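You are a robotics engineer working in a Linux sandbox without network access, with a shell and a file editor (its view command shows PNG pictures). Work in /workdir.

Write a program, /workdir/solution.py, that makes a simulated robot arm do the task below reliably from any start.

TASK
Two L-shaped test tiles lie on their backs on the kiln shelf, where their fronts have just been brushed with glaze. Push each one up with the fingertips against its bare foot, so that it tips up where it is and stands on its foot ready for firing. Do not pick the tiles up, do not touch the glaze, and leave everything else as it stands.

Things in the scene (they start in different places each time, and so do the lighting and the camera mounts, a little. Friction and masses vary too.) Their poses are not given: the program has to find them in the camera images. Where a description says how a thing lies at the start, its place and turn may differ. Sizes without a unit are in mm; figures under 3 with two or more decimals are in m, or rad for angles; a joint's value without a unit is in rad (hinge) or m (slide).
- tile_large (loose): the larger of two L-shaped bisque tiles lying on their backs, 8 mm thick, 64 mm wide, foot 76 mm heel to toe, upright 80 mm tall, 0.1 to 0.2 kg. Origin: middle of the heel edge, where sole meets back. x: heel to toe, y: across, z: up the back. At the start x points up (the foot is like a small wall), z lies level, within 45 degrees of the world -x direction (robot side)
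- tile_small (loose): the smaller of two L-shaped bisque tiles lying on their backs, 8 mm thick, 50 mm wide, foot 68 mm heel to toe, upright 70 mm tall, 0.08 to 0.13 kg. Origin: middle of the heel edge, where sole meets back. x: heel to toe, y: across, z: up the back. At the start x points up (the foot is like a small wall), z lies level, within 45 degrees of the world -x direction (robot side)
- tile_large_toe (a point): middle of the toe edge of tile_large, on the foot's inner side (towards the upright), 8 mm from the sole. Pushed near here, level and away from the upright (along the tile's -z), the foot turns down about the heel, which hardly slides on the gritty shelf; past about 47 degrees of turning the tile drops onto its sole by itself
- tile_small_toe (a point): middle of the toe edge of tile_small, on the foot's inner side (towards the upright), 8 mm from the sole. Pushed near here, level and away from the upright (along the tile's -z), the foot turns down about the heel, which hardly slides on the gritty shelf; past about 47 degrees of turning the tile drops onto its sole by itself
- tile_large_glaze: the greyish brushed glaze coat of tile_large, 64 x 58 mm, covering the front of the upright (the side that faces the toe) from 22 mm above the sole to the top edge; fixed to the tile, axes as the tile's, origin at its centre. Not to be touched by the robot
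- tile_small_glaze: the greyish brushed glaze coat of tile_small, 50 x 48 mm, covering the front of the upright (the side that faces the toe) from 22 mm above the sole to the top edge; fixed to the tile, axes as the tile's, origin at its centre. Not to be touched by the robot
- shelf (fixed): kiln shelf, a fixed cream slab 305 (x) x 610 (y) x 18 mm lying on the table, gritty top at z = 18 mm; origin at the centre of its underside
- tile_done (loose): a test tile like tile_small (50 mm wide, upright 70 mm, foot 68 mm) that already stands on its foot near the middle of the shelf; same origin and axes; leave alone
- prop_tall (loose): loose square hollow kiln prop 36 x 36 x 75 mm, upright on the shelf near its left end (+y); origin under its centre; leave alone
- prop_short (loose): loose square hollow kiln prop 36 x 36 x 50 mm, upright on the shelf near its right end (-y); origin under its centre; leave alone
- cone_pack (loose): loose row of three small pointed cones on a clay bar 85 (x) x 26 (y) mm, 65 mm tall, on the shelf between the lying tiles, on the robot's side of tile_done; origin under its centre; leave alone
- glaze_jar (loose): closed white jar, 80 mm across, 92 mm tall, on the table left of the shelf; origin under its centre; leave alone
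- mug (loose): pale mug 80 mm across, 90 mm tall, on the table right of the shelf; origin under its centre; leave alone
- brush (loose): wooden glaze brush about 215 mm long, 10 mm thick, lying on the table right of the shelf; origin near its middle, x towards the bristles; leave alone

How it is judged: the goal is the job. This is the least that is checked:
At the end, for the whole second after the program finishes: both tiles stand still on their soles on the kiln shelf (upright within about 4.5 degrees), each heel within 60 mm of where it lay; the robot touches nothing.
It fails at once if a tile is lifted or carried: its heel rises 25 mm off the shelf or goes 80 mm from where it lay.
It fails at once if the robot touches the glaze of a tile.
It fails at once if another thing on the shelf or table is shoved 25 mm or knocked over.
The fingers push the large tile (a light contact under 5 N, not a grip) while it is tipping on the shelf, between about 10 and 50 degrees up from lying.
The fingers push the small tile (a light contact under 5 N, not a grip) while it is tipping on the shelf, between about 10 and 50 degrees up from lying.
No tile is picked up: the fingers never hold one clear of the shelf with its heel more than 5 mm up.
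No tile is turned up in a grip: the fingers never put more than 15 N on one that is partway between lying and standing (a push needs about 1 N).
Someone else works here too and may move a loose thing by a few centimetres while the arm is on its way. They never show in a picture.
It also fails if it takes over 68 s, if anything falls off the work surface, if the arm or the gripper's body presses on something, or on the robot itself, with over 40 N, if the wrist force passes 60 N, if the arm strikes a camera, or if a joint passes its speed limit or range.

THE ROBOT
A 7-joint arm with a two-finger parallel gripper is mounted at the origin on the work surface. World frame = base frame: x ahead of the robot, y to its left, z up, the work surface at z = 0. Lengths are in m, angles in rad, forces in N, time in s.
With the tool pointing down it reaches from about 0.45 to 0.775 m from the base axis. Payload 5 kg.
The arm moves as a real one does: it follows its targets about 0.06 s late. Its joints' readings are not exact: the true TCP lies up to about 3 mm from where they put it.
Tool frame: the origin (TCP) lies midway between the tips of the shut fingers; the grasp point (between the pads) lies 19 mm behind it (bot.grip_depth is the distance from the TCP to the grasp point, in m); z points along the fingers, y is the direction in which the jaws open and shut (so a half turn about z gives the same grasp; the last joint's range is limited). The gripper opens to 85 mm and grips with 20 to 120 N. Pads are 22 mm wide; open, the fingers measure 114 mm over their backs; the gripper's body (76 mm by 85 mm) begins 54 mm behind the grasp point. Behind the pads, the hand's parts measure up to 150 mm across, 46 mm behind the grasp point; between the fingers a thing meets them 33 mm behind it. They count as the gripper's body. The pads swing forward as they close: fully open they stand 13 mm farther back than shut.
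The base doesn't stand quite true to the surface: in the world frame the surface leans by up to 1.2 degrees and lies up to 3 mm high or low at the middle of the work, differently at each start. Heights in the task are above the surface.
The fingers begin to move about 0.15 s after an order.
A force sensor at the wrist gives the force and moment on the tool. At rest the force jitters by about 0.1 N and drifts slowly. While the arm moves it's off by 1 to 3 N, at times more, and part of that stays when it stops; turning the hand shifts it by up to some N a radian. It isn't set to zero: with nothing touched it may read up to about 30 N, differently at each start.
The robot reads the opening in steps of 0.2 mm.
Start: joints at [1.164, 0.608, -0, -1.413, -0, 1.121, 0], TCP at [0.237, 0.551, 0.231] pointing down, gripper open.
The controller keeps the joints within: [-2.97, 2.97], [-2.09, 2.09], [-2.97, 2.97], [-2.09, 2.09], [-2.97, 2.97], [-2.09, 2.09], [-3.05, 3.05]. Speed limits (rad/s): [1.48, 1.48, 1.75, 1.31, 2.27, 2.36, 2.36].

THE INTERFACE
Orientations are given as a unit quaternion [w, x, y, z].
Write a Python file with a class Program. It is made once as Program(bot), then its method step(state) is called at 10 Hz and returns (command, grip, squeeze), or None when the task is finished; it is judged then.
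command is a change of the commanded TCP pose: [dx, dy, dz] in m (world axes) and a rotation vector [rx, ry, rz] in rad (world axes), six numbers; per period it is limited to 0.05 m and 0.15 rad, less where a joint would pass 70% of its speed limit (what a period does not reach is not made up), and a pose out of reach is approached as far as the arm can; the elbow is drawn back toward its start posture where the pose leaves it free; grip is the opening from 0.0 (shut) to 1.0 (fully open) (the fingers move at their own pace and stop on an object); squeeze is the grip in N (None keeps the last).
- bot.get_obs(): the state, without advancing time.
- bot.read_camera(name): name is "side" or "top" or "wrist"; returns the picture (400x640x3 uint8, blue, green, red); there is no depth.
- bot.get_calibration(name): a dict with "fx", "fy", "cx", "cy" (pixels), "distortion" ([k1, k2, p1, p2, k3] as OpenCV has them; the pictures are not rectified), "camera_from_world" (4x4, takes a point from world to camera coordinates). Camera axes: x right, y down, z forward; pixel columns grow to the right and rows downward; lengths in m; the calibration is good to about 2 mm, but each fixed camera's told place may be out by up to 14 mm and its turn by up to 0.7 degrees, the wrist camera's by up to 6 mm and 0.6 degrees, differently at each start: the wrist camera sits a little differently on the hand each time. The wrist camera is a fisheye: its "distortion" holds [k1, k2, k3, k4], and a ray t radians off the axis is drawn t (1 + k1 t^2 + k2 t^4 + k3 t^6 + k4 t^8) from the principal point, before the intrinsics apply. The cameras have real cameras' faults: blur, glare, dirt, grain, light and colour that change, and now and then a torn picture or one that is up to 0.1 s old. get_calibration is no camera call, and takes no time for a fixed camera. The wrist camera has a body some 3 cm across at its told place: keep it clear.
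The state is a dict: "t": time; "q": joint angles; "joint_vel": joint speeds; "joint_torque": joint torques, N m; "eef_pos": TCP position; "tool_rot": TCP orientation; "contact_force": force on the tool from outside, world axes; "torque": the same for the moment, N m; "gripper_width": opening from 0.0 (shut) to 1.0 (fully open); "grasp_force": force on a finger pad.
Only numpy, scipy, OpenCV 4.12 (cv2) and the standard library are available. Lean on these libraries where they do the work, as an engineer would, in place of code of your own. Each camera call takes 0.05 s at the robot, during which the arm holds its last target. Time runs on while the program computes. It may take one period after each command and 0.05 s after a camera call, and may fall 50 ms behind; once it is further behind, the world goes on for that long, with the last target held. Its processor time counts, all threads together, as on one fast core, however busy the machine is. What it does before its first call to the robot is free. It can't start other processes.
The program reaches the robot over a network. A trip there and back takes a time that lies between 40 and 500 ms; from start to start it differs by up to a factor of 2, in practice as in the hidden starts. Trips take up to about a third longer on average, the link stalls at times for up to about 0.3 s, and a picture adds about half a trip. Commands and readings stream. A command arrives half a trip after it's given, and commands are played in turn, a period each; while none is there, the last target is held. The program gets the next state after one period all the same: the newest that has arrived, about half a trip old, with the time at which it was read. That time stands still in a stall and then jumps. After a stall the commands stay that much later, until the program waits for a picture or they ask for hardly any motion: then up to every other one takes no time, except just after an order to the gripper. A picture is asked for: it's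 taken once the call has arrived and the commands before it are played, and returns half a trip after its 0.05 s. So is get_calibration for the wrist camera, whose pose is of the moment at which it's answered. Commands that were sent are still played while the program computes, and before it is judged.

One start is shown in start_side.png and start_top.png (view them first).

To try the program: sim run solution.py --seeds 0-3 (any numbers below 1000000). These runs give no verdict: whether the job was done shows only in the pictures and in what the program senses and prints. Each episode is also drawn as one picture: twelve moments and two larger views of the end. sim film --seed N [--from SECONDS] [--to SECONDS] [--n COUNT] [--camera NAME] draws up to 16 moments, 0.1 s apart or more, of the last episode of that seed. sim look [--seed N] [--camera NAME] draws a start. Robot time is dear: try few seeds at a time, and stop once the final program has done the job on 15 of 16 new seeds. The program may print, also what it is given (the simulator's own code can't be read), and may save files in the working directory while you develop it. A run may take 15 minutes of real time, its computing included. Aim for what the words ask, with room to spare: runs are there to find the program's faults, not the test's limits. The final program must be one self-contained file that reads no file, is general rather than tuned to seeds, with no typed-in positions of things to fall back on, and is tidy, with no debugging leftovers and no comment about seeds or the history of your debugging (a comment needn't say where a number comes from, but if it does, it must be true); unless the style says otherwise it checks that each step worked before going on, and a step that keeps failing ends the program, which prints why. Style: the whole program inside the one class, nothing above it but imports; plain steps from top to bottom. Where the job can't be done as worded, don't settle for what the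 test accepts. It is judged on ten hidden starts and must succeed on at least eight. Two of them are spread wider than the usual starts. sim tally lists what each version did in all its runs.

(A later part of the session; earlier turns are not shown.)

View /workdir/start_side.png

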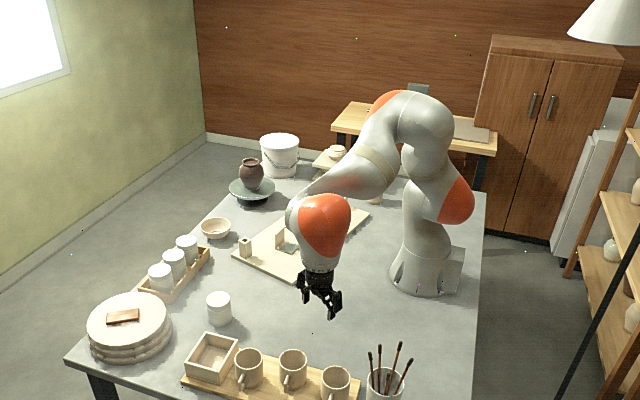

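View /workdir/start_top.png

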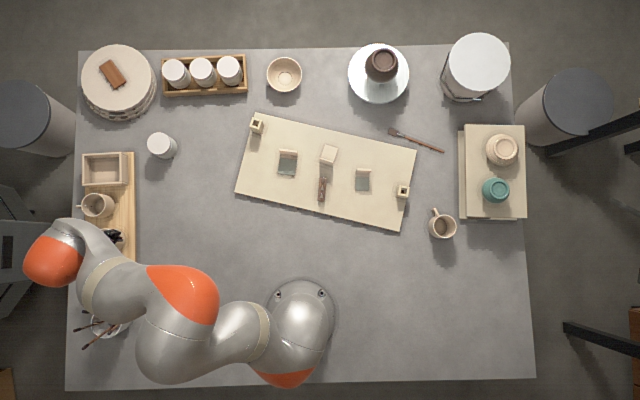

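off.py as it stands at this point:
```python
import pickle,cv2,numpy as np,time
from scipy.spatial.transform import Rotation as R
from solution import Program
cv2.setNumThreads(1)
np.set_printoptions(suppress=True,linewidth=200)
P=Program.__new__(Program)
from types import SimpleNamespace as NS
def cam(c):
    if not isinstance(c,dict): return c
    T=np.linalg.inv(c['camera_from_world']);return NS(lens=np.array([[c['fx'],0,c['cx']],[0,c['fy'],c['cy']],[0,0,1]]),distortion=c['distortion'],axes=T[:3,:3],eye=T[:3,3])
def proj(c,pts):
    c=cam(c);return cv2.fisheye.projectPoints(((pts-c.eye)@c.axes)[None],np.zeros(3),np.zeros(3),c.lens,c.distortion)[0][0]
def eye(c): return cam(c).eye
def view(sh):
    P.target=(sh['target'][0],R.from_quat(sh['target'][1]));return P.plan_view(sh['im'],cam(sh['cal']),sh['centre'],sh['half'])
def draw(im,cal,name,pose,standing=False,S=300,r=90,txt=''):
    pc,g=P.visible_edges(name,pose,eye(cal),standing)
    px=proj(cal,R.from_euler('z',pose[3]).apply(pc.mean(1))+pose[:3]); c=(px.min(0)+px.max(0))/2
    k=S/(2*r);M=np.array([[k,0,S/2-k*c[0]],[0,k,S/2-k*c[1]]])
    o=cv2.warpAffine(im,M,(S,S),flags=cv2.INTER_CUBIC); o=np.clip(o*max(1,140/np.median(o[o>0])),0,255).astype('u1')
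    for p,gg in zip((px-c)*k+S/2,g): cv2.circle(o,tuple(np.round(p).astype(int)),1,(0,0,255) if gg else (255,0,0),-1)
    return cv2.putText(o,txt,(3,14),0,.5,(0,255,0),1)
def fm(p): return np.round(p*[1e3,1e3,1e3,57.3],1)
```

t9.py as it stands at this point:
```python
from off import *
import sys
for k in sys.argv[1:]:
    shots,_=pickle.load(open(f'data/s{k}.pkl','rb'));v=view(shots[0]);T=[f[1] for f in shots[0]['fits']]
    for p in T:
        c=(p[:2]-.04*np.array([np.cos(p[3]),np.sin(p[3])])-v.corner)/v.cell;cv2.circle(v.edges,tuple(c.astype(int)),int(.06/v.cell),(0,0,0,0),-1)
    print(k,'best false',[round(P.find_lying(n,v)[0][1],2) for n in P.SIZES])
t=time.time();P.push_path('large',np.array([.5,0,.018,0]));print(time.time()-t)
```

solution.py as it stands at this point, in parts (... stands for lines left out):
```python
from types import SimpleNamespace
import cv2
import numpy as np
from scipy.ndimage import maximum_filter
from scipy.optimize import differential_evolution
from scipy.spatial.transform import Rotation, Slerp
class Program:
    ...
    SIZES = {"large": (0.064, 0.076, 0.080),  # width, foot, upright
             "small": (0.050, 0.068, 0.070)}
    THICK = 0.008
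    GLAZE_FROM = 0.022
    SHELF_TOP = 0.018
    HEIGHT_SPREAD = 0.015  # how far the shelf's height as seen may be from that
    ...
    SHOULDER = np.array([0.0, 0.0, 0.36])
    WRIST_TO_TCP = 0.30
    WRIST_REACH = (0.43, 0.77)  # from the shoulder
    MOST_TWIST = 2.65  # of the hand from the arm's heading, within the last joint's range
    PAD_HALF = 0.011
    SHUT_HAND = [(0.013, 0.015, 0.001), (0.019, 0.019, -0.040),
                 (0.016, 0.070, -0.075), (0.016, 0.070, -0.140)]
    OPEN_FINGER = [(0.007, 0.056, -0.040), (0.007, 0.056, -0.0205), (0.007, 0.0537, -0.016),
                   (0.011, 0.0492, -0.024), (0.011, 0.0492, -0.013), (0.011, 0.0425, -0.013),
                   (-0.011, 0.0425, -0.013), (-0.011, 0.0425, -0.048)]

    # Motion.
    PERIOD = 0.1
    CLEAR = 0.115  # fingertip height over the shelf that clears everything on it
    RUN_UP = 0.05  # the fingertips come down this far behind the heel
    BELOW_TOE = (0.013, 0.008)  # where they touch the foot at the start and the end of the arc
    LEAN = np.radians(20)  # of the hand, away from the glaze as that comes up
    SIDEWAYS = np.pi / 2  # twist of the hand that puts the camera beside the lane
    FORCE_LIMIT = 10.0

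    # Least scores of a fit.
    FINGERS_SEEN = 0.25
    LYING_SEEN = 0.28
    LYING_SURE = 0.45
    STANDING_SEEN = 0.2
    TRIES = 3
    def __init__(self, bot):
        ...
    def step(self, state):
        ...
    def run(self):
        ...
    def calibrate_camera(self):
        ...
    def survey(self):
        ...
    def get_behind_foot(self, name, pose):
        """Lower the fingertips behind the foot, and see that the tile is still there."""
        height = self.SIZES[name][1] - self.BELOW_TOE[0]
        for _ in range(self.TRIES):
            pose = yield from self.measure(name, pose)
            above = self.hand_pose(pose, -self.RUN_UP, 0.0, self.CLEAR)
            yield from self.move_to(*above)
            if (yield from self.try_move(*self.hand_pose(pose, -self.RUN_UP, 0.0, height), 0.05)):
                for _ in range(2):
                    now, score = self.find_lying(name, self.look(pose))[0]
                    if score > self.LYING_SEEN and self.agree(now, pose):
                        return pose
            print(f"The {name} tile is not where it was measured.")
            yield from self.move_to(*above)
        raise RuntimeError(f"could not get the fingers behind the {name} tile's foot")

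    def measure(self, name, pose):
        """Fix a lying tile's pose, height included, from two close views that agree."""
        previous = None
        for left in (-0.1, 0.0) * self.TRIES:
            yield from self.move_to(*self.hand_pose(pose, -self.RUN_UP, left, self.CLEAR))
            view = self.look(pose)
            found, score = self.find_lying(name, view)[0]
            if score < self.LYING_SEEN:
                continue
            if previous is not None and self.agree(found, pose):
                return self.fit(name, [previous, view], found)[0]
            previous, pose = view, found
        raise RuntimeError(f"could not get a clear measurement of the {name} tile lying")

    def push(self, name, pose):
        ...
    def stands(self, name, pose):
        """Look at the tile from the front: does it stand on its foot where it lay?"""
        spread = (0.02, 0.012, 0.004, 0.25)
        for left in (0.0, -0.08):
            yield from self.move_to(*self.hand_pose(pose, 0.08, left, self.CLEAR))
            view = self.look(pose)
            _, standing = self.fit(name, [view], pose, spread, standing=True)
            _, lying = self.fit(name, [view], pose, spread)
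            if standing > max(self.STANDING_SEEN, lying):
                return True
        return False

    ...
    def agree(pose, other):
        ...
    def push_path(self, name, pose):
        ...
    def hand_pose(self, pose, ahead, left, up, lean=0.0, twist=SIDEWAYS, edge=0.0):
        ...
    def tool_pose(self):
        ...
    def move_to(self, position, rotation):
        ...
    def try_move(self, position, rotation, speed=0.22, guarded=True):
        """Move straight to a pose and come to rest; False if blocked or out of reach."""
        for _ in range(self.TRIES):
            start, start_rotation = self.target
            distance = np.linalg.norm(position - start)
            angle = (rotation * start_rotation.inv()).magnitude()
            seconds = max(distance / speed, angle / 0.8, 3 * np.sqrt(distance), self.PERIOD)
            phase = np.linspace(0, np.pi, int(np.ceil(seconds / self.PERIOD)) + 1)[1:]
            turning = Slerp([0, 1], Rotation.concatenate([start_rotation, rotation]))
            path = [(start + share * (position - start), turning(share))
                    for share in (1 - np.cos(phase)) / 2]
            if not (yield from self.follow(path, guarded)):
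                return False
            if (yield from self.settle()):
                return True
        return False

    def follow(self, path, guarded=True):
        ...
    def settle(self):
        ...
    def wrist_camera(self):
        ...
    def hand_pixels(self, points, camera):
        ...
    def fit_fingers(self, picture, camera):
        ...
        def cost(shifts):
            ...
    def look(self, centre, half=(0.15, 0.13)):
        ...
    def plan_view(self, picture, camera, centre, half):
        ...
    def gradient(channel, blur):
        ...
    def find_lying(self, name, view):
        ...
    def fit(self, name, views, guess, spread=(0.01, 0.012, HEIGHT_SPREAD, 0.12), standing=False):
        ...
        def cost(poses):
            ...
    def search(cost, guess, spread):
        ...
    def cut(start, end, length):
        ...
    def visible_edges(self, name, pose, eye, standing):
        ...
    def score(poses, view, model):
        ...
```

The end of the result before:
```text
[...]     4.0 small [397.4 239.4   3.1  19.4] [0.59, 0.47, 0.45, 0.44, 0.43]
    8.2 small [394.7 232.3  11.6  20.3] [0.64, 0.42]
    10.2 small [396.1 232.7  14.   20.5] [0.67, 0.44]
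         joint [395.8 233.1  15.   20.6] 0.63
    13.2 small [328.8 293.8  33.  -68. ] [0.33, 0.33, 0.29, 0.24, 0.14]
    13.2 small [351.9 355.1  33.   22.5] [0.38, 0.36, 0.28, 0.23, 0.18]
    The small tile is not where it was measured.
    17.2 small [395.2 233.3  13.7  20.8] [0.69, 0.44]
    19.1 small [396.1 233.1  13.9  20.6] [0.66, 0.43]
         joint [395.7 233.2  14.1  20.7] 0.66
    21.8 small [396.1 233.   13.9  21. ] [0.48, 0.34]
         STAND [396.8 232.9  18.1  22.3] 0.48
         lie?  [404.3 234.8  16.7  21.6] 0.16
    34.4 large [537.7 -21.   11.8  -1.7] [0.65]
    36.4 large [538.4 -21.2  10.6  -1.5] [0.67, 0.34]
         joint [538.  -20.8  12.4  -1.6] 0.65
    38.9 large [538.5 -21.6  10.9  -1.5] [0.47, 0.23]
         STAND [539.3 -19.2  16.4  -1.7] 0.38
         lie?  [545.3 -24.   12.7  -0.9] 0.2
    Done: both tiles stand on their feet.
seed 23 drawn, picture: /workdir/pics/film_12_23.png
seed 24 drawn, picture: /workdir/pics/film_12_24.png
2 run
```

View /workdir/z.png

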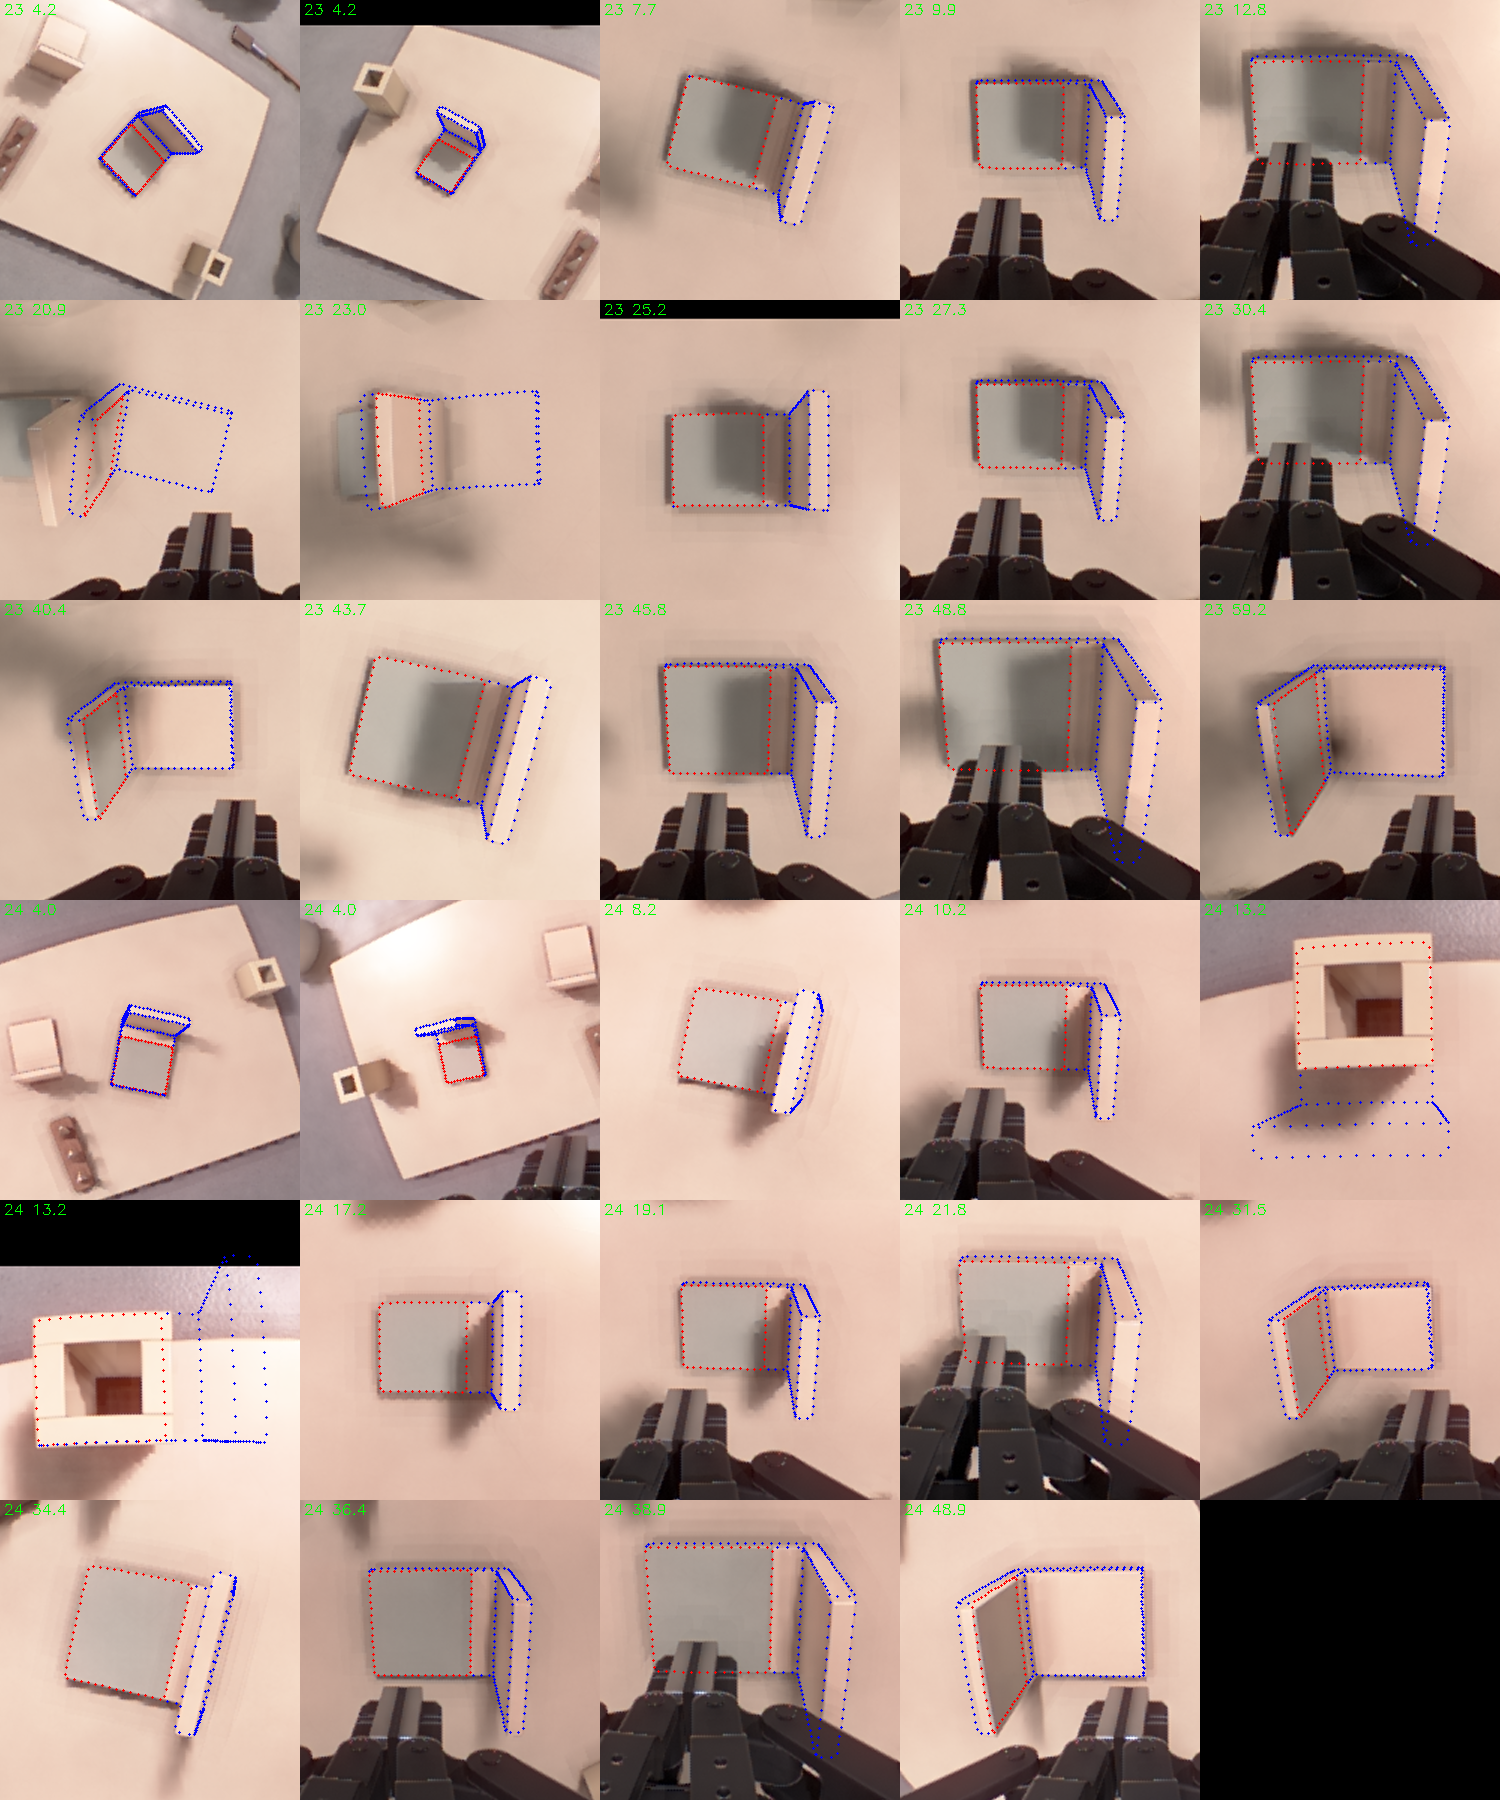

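```bash
cd /workdir; python3 - <<'E'
s=open('solution.py').read()
def rep(a,b):
    global s
    assert a in s,a
    s=s.replace(a,b)
rep("now, score = self.find_lying(name, self.look(pose))[0]","now, score = self.fit(name, [self.look(pose)], pose, (0.015, 0.015, 0.005, 0.2))")
rep('''        previous = None
        for left''','''        expected, previous = pose, None
        for left''')
rep('''            found, score = self.find_lying(name, view)[0]
            if score < self.LYING_SEEN:
                continue
            if previous is not None and self.agree(found, pose):
                return self.fit(name, [previous, view], found)[0]
            previous, pose = view, found
''','''            near = [found for found, score in self.find_lying(name, view)
                    if score > self.LYING_SEEN and np.linalg.norm(found[:2] - expected[:2]) < 0.08]
            if not near:
                continue
            if previous is not None and self.agree(near[0], pose):
                return self.fit(name, [previous, view], near[0])[0]
            previous, pose = view, near[0]
''')
rep("self.move_to(*self.hand_pose(pose, 0.08, left, self.CLEAR))","self.move_to(*self.hand_pose(pose, 0.09, left, self.CLEAR))")
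rep("spread = (0.02, 0.012, 0.004, 0.25)","spread = (0.02, 0.02, 0.005, 0.25)")
open('solution.py','w').write(s)
E
cat > t10.py <<'E'
from off import *
from multiprocessing import Pool
def f(k):
    shots,_=pickle.load(open(f'data/s{k}.pkl','rb'));o=[]
    for i,sh in enumerate(shots):
        if not(sh['fits'] and sh['fits'][0][2]) or (k==23 and i<6): continue
        n=sh['fits'][0][0];A,B,C,D=[view(x) for x in shots[i-3:i+1]];a,b=[x['fits'][0][1] for x in shots[i-3:i-1]]
        p=P.fit(n,[A,B],b)[0];M=0;r=0
        for v,q in((A,a),(B,b)):
            d=q[:3]+R.from_euler('z',q[3]).apply([-.04,0,.012])-v.eye;d/=np.linalg.norm(d);N=np.eye(3)-np.outer(d,d);M=M+N;r=r+N@v.eye
        acc=[]
        for m in(.012,.022,.035,.05):
            for t in np.arange(8)*np.pi/4+p[3]:
                g=p+[m*np.cos(t),m*np.sin(t),0,0];q,s=P.fit(n,[C],g,(.015,.015,.005,.2));acc.append(s if P.agree(q,g) else 0)
        q,s=P.fit(n,[C],p,(.015,.015,.005,.2));rg=np.random.default_rng(0)
        st=[P.fit(n,[D],p+rg.uniform(-1,1,4)*[.01,.01,0,.1],(.02,.02,.005,.25),True)[1] for _ in range(8)]
        o.append(f'{k} {n} joint z {p[2]*1e3:.1f} stereo z {np.linalg.solve(M,r)[2]*1e3-12:.1f} true {s:.2f} {P.agree(q,p)} worst-moved {max(acc):.2f} stand {np.round(st,2)}')
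    return '\n'.join(o)
print('\n'.join(Pool(4).map(f,[6,18,23,24,28])))
E
OMP_NUM_THREADS=1 python3 t10.py
```

```text
6 large joint z 14.8 stereo z 15.3 true 0.44 True worst-moved 0.12 stand [0.55 0.54 0.55 0.55 0.55 0.55 0.55 0.55]
6 small joint z 10.9 stereo z 10.9 true 0.44 True worst-moved 0.00 stand [0.5 0.5 0.5 0.5 0.5 0.5 0.5 0.5]
18 large joint z 13.2 stereo z 15.2 true 0.45 True worst-moved 0.00 stand [0.48 0.48 0.48 0.48 0.48 0.48 0.48 0.48]
18 small joint z 9.0 stereo z 11.2 true 0.47 True worst-moved 0.00 stand [0.54 0.54 0.54 0.54 0.54 0.54 0.54 0.54]
23 small joint z 12.4 stereo z 13.6 true 0.51 True worst-moved 0.11 stand [0.55 0.55 0.55 0.55 0.55 0.55 0.55 0.55]
23 large joint z 14.4 stereo z 17.0 true 0.53 True worst-moved 0.00 stand [0.53 0.53 0.53 0.53 0.53 0.53 0.53 0.53]
24 small joint z 14.1 stereo z 15.5 true 0.48 True worst-moved 0.00 stand [0.48 0.48 0.48 0.48 0.48 0.48 0.48 0.48]
24 large joint z 12.4 stereo z 13.0 true 0.47 True worst-moved 0.00 stand [0.39 0.39 0.39 0.39 0.39 0.39 0.39 0.39]
28 small joint z 14.9 stereo z 15.6 true 0.44 True worst-moved 0.00 stand [0.55 0.55 0.55 0.55 0.55 0.55 0.55 0.55]
28 large joint z 12.6 stereo z 15.6 true 0.46 True worst-moved 0.00 stand [0.51 0.51 0.51 0.51 0.51 0.51 0.51 0.51]
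```

```bash
cd /workdir; python3 - <<'E'
s=open('solution.py').read()
def rep(a,b):
    global s
    assert a in s,a
    s=s.replace(a,b)
rep("BELOW_TOE = (0.013, 0.008)","BELOW_TOE = (0.012, 0.007)")
rep("            _, standing = self.fit","            now, standing = self.fit")
rep('''lying):
                return True''','''lying):
                shift = 1000 * np.linalg.norm(now[:2] - pose[:2])
                print(f"The {name} tile stands, its heel {shift:.0f} mm from where it lay.")
                return True''')
open('solution.py','w').write(s)
E
cat solution.py; sim run solution.py --seeds 100-103
```

```text
from types import SimpleNamespace

import cv2
import numpy as np
from scipy.ndimage import maximum_filter
from scipy.optimize import differential_evolution
from scipy.spatial.transform import Rotation, Slerp


class Program:
    """Tips two L-shaped tiles onto their feet with the shut fingertips.

    A tile's pose is (x, y, z, yaw): the middle of its heel edge and the heading
    of the push. Its "lane" frame has the origin at the heel and the axes ahead
    (along the push), left and up, whether the tile lies or stands.
    """

    # Tiles and shelf.
    SIZES = {"large": (0.064, 0.076, 0.080),  # width, foot, upright
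             "small": (0.050, 0.068, 0.070)}
    THICK = 0.008
    GLAZE_FROM = 0.022
    SHELF_TOP = 0.018
    HEIGHT_SPREAD = 0.015  # how far the shelf's height as seen may be from that

    # Arm and hand. The outlines are in the tool frame and give one half of the hand.
    SHOULDER = np.array([0.0, 0.0, 0.36])
    WRIST_TO_TCP = 0.30
    WRIST_REACH = (0.43, 0.77)  # from the shoulder
    MOST_TWIST = 2.65  # of the hand from the arm's heading, within the last joint's range
    PAD_HALF = 0.011
    SHUT_HAND = [(0.013, 0.015, 0.001), (0.019, 0.019, -0.040),
                 (0.016, 0.070, -0.075), (0.016, 0.070, -0.140)]
    OPEN_FINGER = [(0.007, 0.056, -0.040), (0.007, 0.056, -0.0205), (0.007, 0.0537, -0.016),
                   (0.011, 0.0492, -0.024), (0.011, 0.0492, -0.013), (0.011, 0.0425, -0.013),
                   (-0.011, 0.0425, -0.013), (-0.011, 0.0425, -0.048)]

    # Motion.
    PERIOD = 0.1
    CLEAR = 0.115  # fingertip height over the shelf that clears everything on it
    RUN_UP = 0.05  # the fingertips come down this far behind the heel
    BELOW_TOE = (0.012, 0.007)  # where they touch the foot at the start and the end of the arc
    LEAN = np.radians(20)  # of the hand, away from the glaze as that comes up
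    SIDEWAYS = np.pi / 2  # twist of the hand that puts the camera beside the lane
    FORCE_LIMIT = 10.0

    # Least scores of a fit.
    FINGERS_SEEN = 0.25
    LYING_SEEN = 0.28
    LYING_SURE = 0.45
    STANDING_SEEN = 0.2

    TRIES = 3

    def __init__(self, bot):
        cv2.setNumThreads(1)
        self.bot = bot
        self.state = bot.get_obs()
        self.target = self.tool_pose()
        self.camera_shift = np.zeros(3)
        self.steps = self.run()

    def step(self, state):
        self.state = state
        try:
            return next(self.steps), 0.0, 20.0
        except StopIteration:
            print("Done: both tiles stand on their feet.")
        except RuntimeError as reason:
            print(f"Stopped: {reason}.")
        return None

    # ---- The job ----

    def run(self):
        self.calibrate_camera()
        tiles = yield from self.survey()
        for name in sorted(tiles, key=lambda name: -tiles[name][1]):
            pose = tiles[name]
            for _ in range(self.TRIES):
                pose = yield from self.get_behind_foot(name, pose)
                yield from self.push(name, pose)
                if (yield from self.stands(name, pose)):
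                    break
                print(f"The {name} tile is not seen standing after the push.")
            else:
                raise RuntimeError(f"the {name} tile would not stand up")

    def calibrate_camera(self):
        """Find where the wrist camera really sits, from how it sees the open fingers."""
        for _ in range(self.TRIES):
            picture = np.median([self.bot.read_camera("wrist") for _ in range(3)], axis=0)
            shift, score = self.fit_fingers(picture, self.wrist_camera())
            if score > self.FINGERS_SEEN:
                self.camera_shift = shift
                return
        raise RuntimeError("the wrist camera does not show the fingers")

    def survey(self):
        """Find both lying tiles roughly, from high over the arm's working area."""
        fits = []
        for turn, distance in ((0.15, 0.38), (-0.35, 0.38), (0.1, 0.55), (0.6, 0.38)):
            heading = Rotation.from_euler("z", turn)
            yield from self.move_to(heading.apply([distance, 0.0, 0.38]),
                                    heading * Rotation.from_euler("xy", [180, -10], degrees=True))
            view = self.look(heading.apply([distance + 0.11, 0.0, 0.0]), (0.3, 0.45))
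            fits += [(score, name, pose) for name in self.SIZES
                     for pose, score in self.find_lying(name, view) if score > self.LYING_SEEN]
            tiles, weakest = {}, 0.0
            for score, name, pose in sorted(fits, key=lambda fit: -fit[0]):
                apart = all(np.linalg.norm(pose[:2] - other[:2]) > 0.12 for other in tiles.values())
                if apart and name not in tiles:
                    tiles[name], weakest = pose, score
            if len(tiles) == len(self.SIZES) and weakest > self.LYING_SURE:
                break
        if len(tiles) < len(self.SIZES):
            raise RuntimeError("could not find both lying tiles")
        return tiles

    def get_behind_foot(self, name, pose):
        """Lower the fingertips behind the foot, and see that the tile is still there."""
        height = self.SIZES[name][1] - self.BELOW_TOE[0]
        for _ in range(self.TRIES):
            pose = yield from self.measure(name, pose)
            above = self.hand_pose(pose, -self.RUN_UP, 0.0, self.CLEAR)
            yield from self.move_to(*above)
            if (yield from self.try_move(*self.hand_pose(pose, -self.RUN_UP, 0.0, height), 0.05)):
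                for _ in range(2):
                    now, score = self.fit(name, [self.look(pose)], pose, (0.015, 0.015, 0.005, 0.2))
                    if score > self.LYING_SEEN and self.agree(now, pose):
                        return pose
            print(f"The {name} tile is not where it was measured.")
            yield from self.move_to(*above)
        raise RuntimeError(f"could not get the fingers behind the {name} tile's foot")

    def measure(self, name, pose):
        """Fix a lying tile's pose, height included, from two close views that agree."""
        expected, previous = pose, None
        for left in (-0.1, 0.0) * self.TRIES:
            yield from self.move_to(*self.hand_pose(pose, -self.RUN_UP, left, self.CLEAR))
            view = self.look(pose)
            near = [found for found, score in self.find_lying(name, view)
                    if score > self.LYING_SEEN and np.linalg.norm(found[:2] - expected[:2]) < 0.08]
            if not near:
                continue
            if previous is not None and self.agree(near[0], pose):
                return self.fit(name, [previous, view], near[0])[0]
            previous, pose = view, near[0]
        raise RuntimeError(f"could not get a clear measurement of the {name} tile lying")

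    def push(self, name, pose):
        """Turn the flat side of the fingertips to the foot, push it over and lift clear."""
        path = self.push_path(name, pose)
        if not ((yield from self.try_move(*path[0])) and (yield from self.follow(path[1:]))):
            print(f"The push on the {name} tile was blocked.")
        position, rotation = self.target
        yield from self.move_to(np.r_[position[:2], pose[2] + self.CLEAR], rotation)

    def stands(self, name, pose):
        """Look at the tile from the front: does it stand on its foot where it lay?"""
        spread = (0.02, 0.02, 0.005, 0.25)
        for left in (0.0, -0.08):
            yield from self.move_to(*self.hand_pose(pose, 0.09, left, self.CLEAR))
            view = self.look(pose)
            now, standing = self.fit(name, [view], pose, spread, standing=True)
            _, lying = self.fit(name, [view], pose, spread)
            if standing > max(self.STANDING_SEEN, lying):
                shift = 1000 * np.linalg.norm(now[:2] - pose[:2])
                print(f"The {name} tile stands, its heel {shift:.0f} mm from where it lay.")
                return True
        return False

    @staticmethod
    def agree(pose, other):
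        return np.linalg.norm(pose[:2] - other[:2]) < 0.006 and abs(pose[3] - other[3]) < 0.08

    # ---- Paths ----

    def push_path(self, name, pose):
        """Tool poses, one a period, that turn the foot down about the heel.

        The fingertips' leading edge runs up level, follows the foot on an arc to
        just past its balance point, and goes on level, gaining speed to be well
        clear of the glaze when that swings up behind it.
        """
        foot = self.SIZES[name][1]
        turn = np.radians(np.linspace(0, 51, 50))
        spot = foot - np.linspace(*self.BELOW_TOE, len(turn))
        arc_ahead = spot * np.sin(turn) - self.THICK * np.cos(turn)
        arc_up = spot * np.cos(turn) + self.THICK * np.sin(turn)
        path, ahead = [], self.PAD_HALF - self.RUN_UP
        while ahead < foot + 0.005:
            up = np.interp(ahead, arc_ahead, arc_up)
            lean = np.interp(ahead, arc_ahead[[0, -1]], [0.0, self.LEAN])
            path.append(self.hand_pose(pose, ahead, 0.0, up, lean, twist=0.0, edge=self.PAD_HALF))
            ahead += self.PERIOD * np.interp(ahead - arc_ahead[-1], [-0.012, 0.004], [0.03, 0.08])
        return path

    def hand_pose(self, pose, ahead, left, up, lean=0.0, twist=SIDEWAYS, edge=0.0):
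        """Tool pose that puts the fingertips, `edge` along tool x, at a point of a tile's lane.

        With no twist the jaws lie across the lane. The hand leans ahead by the
        angle nearest to `lean` that keeps the wrist in reach; where none does, the
        point gives way.
        """
        lane = Rotation.from_euler("z", pose[3])
        twist = min(twist, self.MOST_TWIST + np.arctan2(pose[1], pose[0]) - pose[3])
        leans = np.radians(np.arange(-30, 40, 0.1))
        angles = np.c_[np.full_like(leans, np.pi), np.full_like(leans, twist), leans]
        rotations = lane * Rotation.from_euler("xzy", angles)
        tcps = pose[:3] + lane.apply([ahead, left, up]) - rotations.apply([edge, 0, 0])
        wrists = tcps - rotations.apply([0, 0, self.WRIST_TO_TCP]) - self.SHOULDER
        reach = np.linalg.norm(wrists, axis=1)
        excess = reach - np.clip(reach, *self.WRIST_REACH)
        best = np.argmin(100 * np.abs(excess) + np.abs(leans - lean))
        outward = wrists[best] * [1, 1, 0] / reach[best]
        return tcps[best] - excess[best] * outward, rotations[best]

    # ---- Motion ----

    def tool_pose(self):
        return (np.array(self.state["eef_pos"]),
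                Rotation.from_quat(self.state["tool_rot"], scalar_first=True))

    def move_to(self, position, rotation):
        """Move up to, or travel at, a height that clears everything."""
        if not (yield from self.try_move(position, rotation, guarded=False)):
            raise RuntimeError(f"the hand could not get to {np.round(position, 3)}")

    def try_move(self, position, rotation, speed=0.22, guarded=True):
        """Move straight to a pose and come to rest; False if blocked or out of reach."""
        for _ in range(self.TRIES):
            start, start_rotation = self.target
            distance = np.linalg.norm(position - start)
            angle = (rotation * start_rotation.inv()).magnitude()
            seconds = max(distance / speed, angle / 0.8, 3 * np.sqrt(distance), self.PERIOD)
            phase = np.linspace(0, np.pi, int(np.ceil(seconds / self.PERIOD)) + 1)[1:]
            turning = Slerp([0, 1], Rotation.concatenate([start_rotation, rotation]))
            path = [(start + share * (position - start), turning(share))
                    for share in (1 - np.cos(phase)) / 2]
            if not (yield from self.follow(path, guarded)):
                return False
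            if (yield from self.settle()):
                return True
        return False

    def follow(self, path, guarded=True):
        """Send one pose a period; if guarded, give up when the hand meets resistance."""
        free = np.array(self.state["contact_force"])
        for position, rotation in path:
            if guarded and np.linalg.norm(self.state["contact_force"] - free) > self.FORCE_LIMIT:
                return False
            command = np.r_[position - self.target[0], (rotation * self.target[1].inv()).as_rotvec()]
            self.target = position, rotation
            yield command
        return True

    def settle(self):
        """Wait for the arm to rest; False, with the target reset, if it rests elsewhere."""
        deadline = self.state["t"] + 1.5
        while self.state["t"] < deadline:
            position, rotation = self.tool_pose()
            yield np.zeros(6)
            if (np.linalg.norm(position - self.target[0]) < 0.0006
                    and (rotation * self.target[1].inv()).magnitude() < 0.004):
                return True
        self.target = self.tool_pose()
        return False

    # ---- Vision ----

    def wrist_camera(self):
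        """The wrist camera's lens and present pose, with its place corrected."""
        told = self.bot.get_calibration("wrist")
        placing = np.linalg.inv(told["camera_from_world"])
        return SimpleNamespace(
            lens=np.array([[told["fx"], 0, told["cx"]], [0, told["fy"], told["cy"]], [0, 0, 1]]),
            distortion=np.array(told["distortion"], float), axes=placing[:3, :3],
            eye=placing[:3, 3] + self.target[1].apply(self.camera_shift))

    def hand_pixels(self, points, camera):
        """Where points given in the tool frame appear in the picture."""
        world = self.target[0] + self.target[1].apply(points.reshape(-1, 3))
        pixels, _ = cv2.fisheye.projectPoints(((world - camera.eye) @ camera.axes)[None], np.zeros(3),
                                              np.zeros(3), camera.lens, camera.distortion)
        return pixels.reshape(*points.shape[:-1], 2).astype(np.float32)

    def fit_fingers(self, picture, camera):
        """The camera shift (tool frame) that lays the fingers' outline on a picture, and its score."""
        darker = -self.gradient(np.sqrt(picture.mean(axis=2, dtype=np.float32)), 1.0)
        darker /= np.abs(darker) + 0.3
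        edges = cv2.merge([darker.real, darker.imag])
        corners = np.array(self.OPEN_FINGER)
        pieces = np.concatenate([self.cut(start, end, 0.002)
                                 for finger in (corners, corners[::-1] * [1, -1, 1])
                                 for start, end in zip(finger, finger[1:])])

        def cost(shifts):
            ends = self.hand_pixels(pieces - shifts.T[:, None, None], camera)
            inward = (ends[:, :, 1] - ends[:, :, 0])[..., ::-1] * [1, -1]
            found = cv2.remap(edges, ends.mean(axis=2), None, cv2.INTER_LINEAR)
            return -(found * inward).sum(axis=(1, 2)) / np.linalg.norm(inward, axis=2).sum(axis=1)

        return self.search(cost, np.zeros(3), 0.011)

    def look(self, centre, half=(0.15, 0.13)):
        """Take a wrist picture and return its plan view of a patch of the shelf."""
        picture = self.bot.read_camera("wrist")
        return self.plan_view(picture, self.wrist_camera(), centre, half)

    def plan_view(self, picture, camera, centre, half):
        """Edge maps of a picture redrawn on the level plane of the lying glaze.

        Columns run along world x and rows along world y. Two channels hold the
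        gradient of a cool-against-warm colour measure, which points into the glaze
        and ignores shadows; two hold brightness edges of either sign, by their
        doubled angle. Both saturate, so a faint edge counts nearly as a strong one.
        """
        # Blank the hand's part of the picture.
        outline = np.array(self.SHUT_HAND)
        hand = self.hand_pixels(np.r_[outline, outline[::-1] * [1, -1, 1]], camera)
        usable = cv2.fillPoly(np.ones(picture.shape[:2], np.uint8), [hand.astype(np.int32)], 0)

        # Redraw it as a camera in the same place, looking straight down, would.
        eye = camera.eye
        depth = eye[2] - self.SHELF_TOP - self.THICK
        cell = depth / (1.2 * camera.lens[0, 0])
        corner = np.array(centre[:2]) - half
        nadir = (eye[:2] - corner) / cell
        plan_lens = np.array([[depth / cell, 0, nadir[0]], [0, -depth / cell, nadir[1]], [0, 0, 1]])
        maps = cv2.fisheye.initUndistortRectifyMap(
            camera.lens, camera.distortion, np.diag([1.0, -1.0, -1.0]) @ camera.axes, plan_lens,
            tuple(int(2 * side / cell) for side in half), cv2.CV_32FC1)
        plan = cv2.remap(np.log(picture.astype(np.float32) + 8), *maps, cv2.INTER_LINEAR,
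                         borderMode=cv2.BORDER_REPLICATE)
        usable = cv2.remap(usable, *maps, cv2.INTER_NEAREST)

        blue, green, red = cv2.split(plan)
        cool = self.gradient((blue + green) / 2 - red, 2.0)
        light = self.gradient((blue + 2 * green + red) / 4, 1.0)
        cool = cool / (np.abs(cool) + 0.006)
        light = light ** 2 / (np.abs(light) * (np.abs(light) + 0.015) + 1e-12)
        edges = cv2.merge([cool.real, cool.imag, light.real, light.imag]) * usable[..., None]
        return SimpleNamespace(edges=edges, eye=eye, depth=depth, cell=cell, corner=corner)

    @staticmethod
    def gradient(channel, blur):
        """Gradient per pixel, as complex numbers."""
        smooth = cv2.GaussianBlur(channel, (0, 0), blur)
        return (cv2.Sobel(smooth, -1, 1, 0) + 1j * cv2.Sobel(smooth, -1, 0, 1)) / 8

    def find_lying(self, name, view):
        """The likeliest places of a lying tile in a view, best first: (pose, score)."""
        width, _, upright = self.SIZES[name]
        cell, radius = 0.0025, 20
        edges = cv2.resize(view.edges, None, fx=view.cell / cell, fy=view.cell / cell,
                           interpolation=cv2.INTER_AREA)

        # Match the outline of the glaze at every place and heading.
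        rows, columns = np.mgrid[-radius:radius + 1, -radius:radius + 1] * cell
        yaws = np.radians(np.arange(-75, 76, 7.5))
        matches = []
        for yaw in yaws:
            lane = (columns + 1j * rows) * np.exp(-1j * yaw)
            inside = np.minimum((upright - self.GLAZE_FROM) / 2 - np.abs(lane.real),
                                width / 2 - np.abs(lane.imag))
            cool = self.gradient(np.clip(inside / cell + 0.5, 0, 1).astype(np.float32), 0.5)
            light = 0.5 * cool ** 2 / (np.abs(cool) + 1e-9)
            template = cv2.merge([cool.real, cool.imag, light.real, light.imag])
            matches.append(cv2.matchTemplate(edges, template, cv2.TM_CCORR))
        matches = np.array(matches)

        # The glaze is nearly square, so let the whole tile decide among the best matches.
        peaks = np.argwhere((matches == maximum_filter(matches, (9, 15, 15)))
                            & (matches >= 0.6 * matches.max()))
        fits = []
        for turn, row, column in sorted(peaks, key=lambda peak: -matches[tuple(peak)])[:5]:
            yaw = yaws[turn]
            middle = view.corner + (np.array([column, row]) + radius + 0.5) * cell - view.cell / 2
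            heel = middle + (upright + self.GLAZE_FROM) / 2 * np.array([np.cos(yaw), np.sin(yaw)])
            fits.append(self.fit(name, [view], np.r_[heel, self.SHELF_TOP, yaw]))
        return sorted(fits, key=lambda fit: -fit[1])

    def fit(self, name, views, guess, spread=(0.01, 0.012, HEIGHT_SPREAD, 0.12), standing=False):
        """The pose near a guess that lays the tile's edges best on the views, and its score."""
        models = [self.visible_edges(name, guess, view.eye, standing) for view in views]

        def cost(poses):
            return -np.mean([self.score(poses, *pair) for pair in zip(views, models)], axis=0)

        return self.search(cost, guess, spread)

    @staticmethod
    def search(cost, guess, spread):
        result = differential_evolution(cost, np.c_[guess - spread, guess + spread], x0=guess,
                                        popsize=30, maxiter=40, tol=0.003, recombination=0.9,
                                        vectorized=True, updating="deferred", polish=False, rng=0)
        return result.x, -result.fun

    @staticmethod
    def cut(start, end, length):
        """A line cut into short pieces, each given by its two ends."""
        points = np.linspace(start, end, round(np.linalg.norm(np.subtract(end, start)) / length) + 1)
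        return np.stack([points[:-1], points[1:]], axis=1)

    def visible_edges(self, name, pose, eye, standing):
        """Short pieces of the tile's edges that can be seen from `eye`.

        Returns their two ends in the lane frame, and which of them border the
        glaze; those run anticlockwise round it.
        """
        width, foot, upright = self.SIZES[name]
        half, thick = width / 2, self.THICK
        glaze = [(thick, -half, self.GLAZE_FROM), (thick, half, self.GLAZE_FROM),
                 (thick, half, upright), (thick, -half, upright)]
        bare = [(thick, upright), (0, upright), (0, 0), (foot, 0), (foot, thick),
                (thick, thick), (thick, self.GLAZE_FROM)]
        lines = [(glaze[i - 1], glaze[i]) for i in range(4)]
        lines += [((x, -half, z), (x, half, z)) for x, z in bare[1:-1]]
        lines += [((a[0], y, a[1]), (b[0], y, b[1]))
                  for a, b in zip(bare, bare[1:]) for y in (-half, half)]
        cuts = [self.cut(start, end, 0.004) for start, end in lines]
        pieces = np.concatenate(cuts)
        glazed = np.arange(len(pieces)) < sum(map(len, cuts[:4]))

        # Drop the pieces whose line of sight passes through the foot or the upright.
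        tipping = Rotation.from_euler("y", 0.0 if standing else -np.pi / 2)
        eye = (Rotation.from_euler("z", pose[3]) * tipping).inv().apply(eye - pose[:3])
        middles = pieces.mean(axis=1)
        seen = np.ones(len(pieces), bool)
        for far_corner in ((foot, half, thick), (thick, half, upright)):
            box = np.array([(0, -half, 0), far_corner]) + [[1e-4], [-1e-4]]
            crossings = (box[:, None] - middles) / (eye - middles)
            seen &= crossings.min(axis=0).max(axis=1).clip(0) > crossings.max(axis=0).min(axis=1)
        return pieces[seen] @ tipping.as_matrix().T, glazed[seen]

    @staticmethod
    def score(poses, view, model):
        """How well a view bears out each of the poses (4 x n): about 0 for no tile, at most 1."""
        pieces, glazed = model
        x, y, z, yaw = poses[:, :, None, None]
        eye = complex(*view.eye[:2])
        level = x + 1j * y + np.exp(1j * yaw) * (pieces[..., 0] + 1j * pieces[..., 1])
        drawn = eye + (level - eye) * (view.depth / (view.eye[2] - z - pieces[..., 2]))
        along = drawn[..., 1] - drawn[..., 0]
        pixel = ((drawn[..., 0] + along / 2 - complex(*view.corner)) / view.cell).astype(np.complex64)
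        found = cv2.remap(view.edges, pixel.real, pixel.imag, cv2.INTER_LINEAR).view(np.complex64)
        length = np.abs(along) + 1e-9
        across = np.conj(1j * along / length)
        cool = ((found[..., 0] * across).real * length) @ glazed / (length @ glazed + 1e-9)
        light = np.average((found[..., 1] * across ** 2).real, weights=length, axis=1)
        return (cool + light) / 2
seed 100: ran (42.59 s, 1.84 s of it while the program computed)
  peaks (forces smoothed over 0.04 s; joint_speed as a share of its limit): {'wrist_N': 7.03, 'joint_speed': 0.68}
  printed:
    The large tile stands, its heel 1 mm from where it lay.
    The small tile stands, its heel 1 mm from where it lay.
    Done: both tiles stand on their feet.
seed 101: ran (39.93 s, 1.88 s of it while the program computed)
  peaks (forces smoothed over 0.04 s; joint_speed as a share of its limit): {'wrist_N': 2.14, 'joint_speed': 0.69}
  printed:
    The small tile stands, its heel 8 mm from where it lay.
    The large tile stands, its heel 7 mm from where it lay.
    Done: both tiles stand on their feet.
seed 102: ran (40.33 s, 1.86 s of it while the program computed)
  peaks (forces smoothed over 0.04 s; joint_speed as a share of its limit): {'wrist_N': 2.4, 'joint_speed': 0.63}
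  printed:
    The small tile stands, its heel 11 mm from where it lay.
    The large tile stands, its heel 9 mm from where it lay.
    Done: both tiles stand on their feet.
seed 103: ran (41.21 s, 1.91 s of it while the program computed)
  peaks (forces smoothed over 0.04 s; joint_speed as a share of its limit): {'wrist_N': 6.63, 'joint_speed': 0.69}
  printed:
    The large tile stands, its heel 7 mm from where it lay.
    The small tile stands, its heel 8 mm from where it lay.
    Done: both tiles stand on their feet.
seed 100 drawn, picture: /workdir/pics/film_16_100.png
seed 101 drawn, picture: /workdir/pics/film_16_101.png
seed 102 drawn, picture: /workdir/pics/film_16_102.png
seed 103 drawn, picture: /workdir/pics/film_16_103.png
4 run
```

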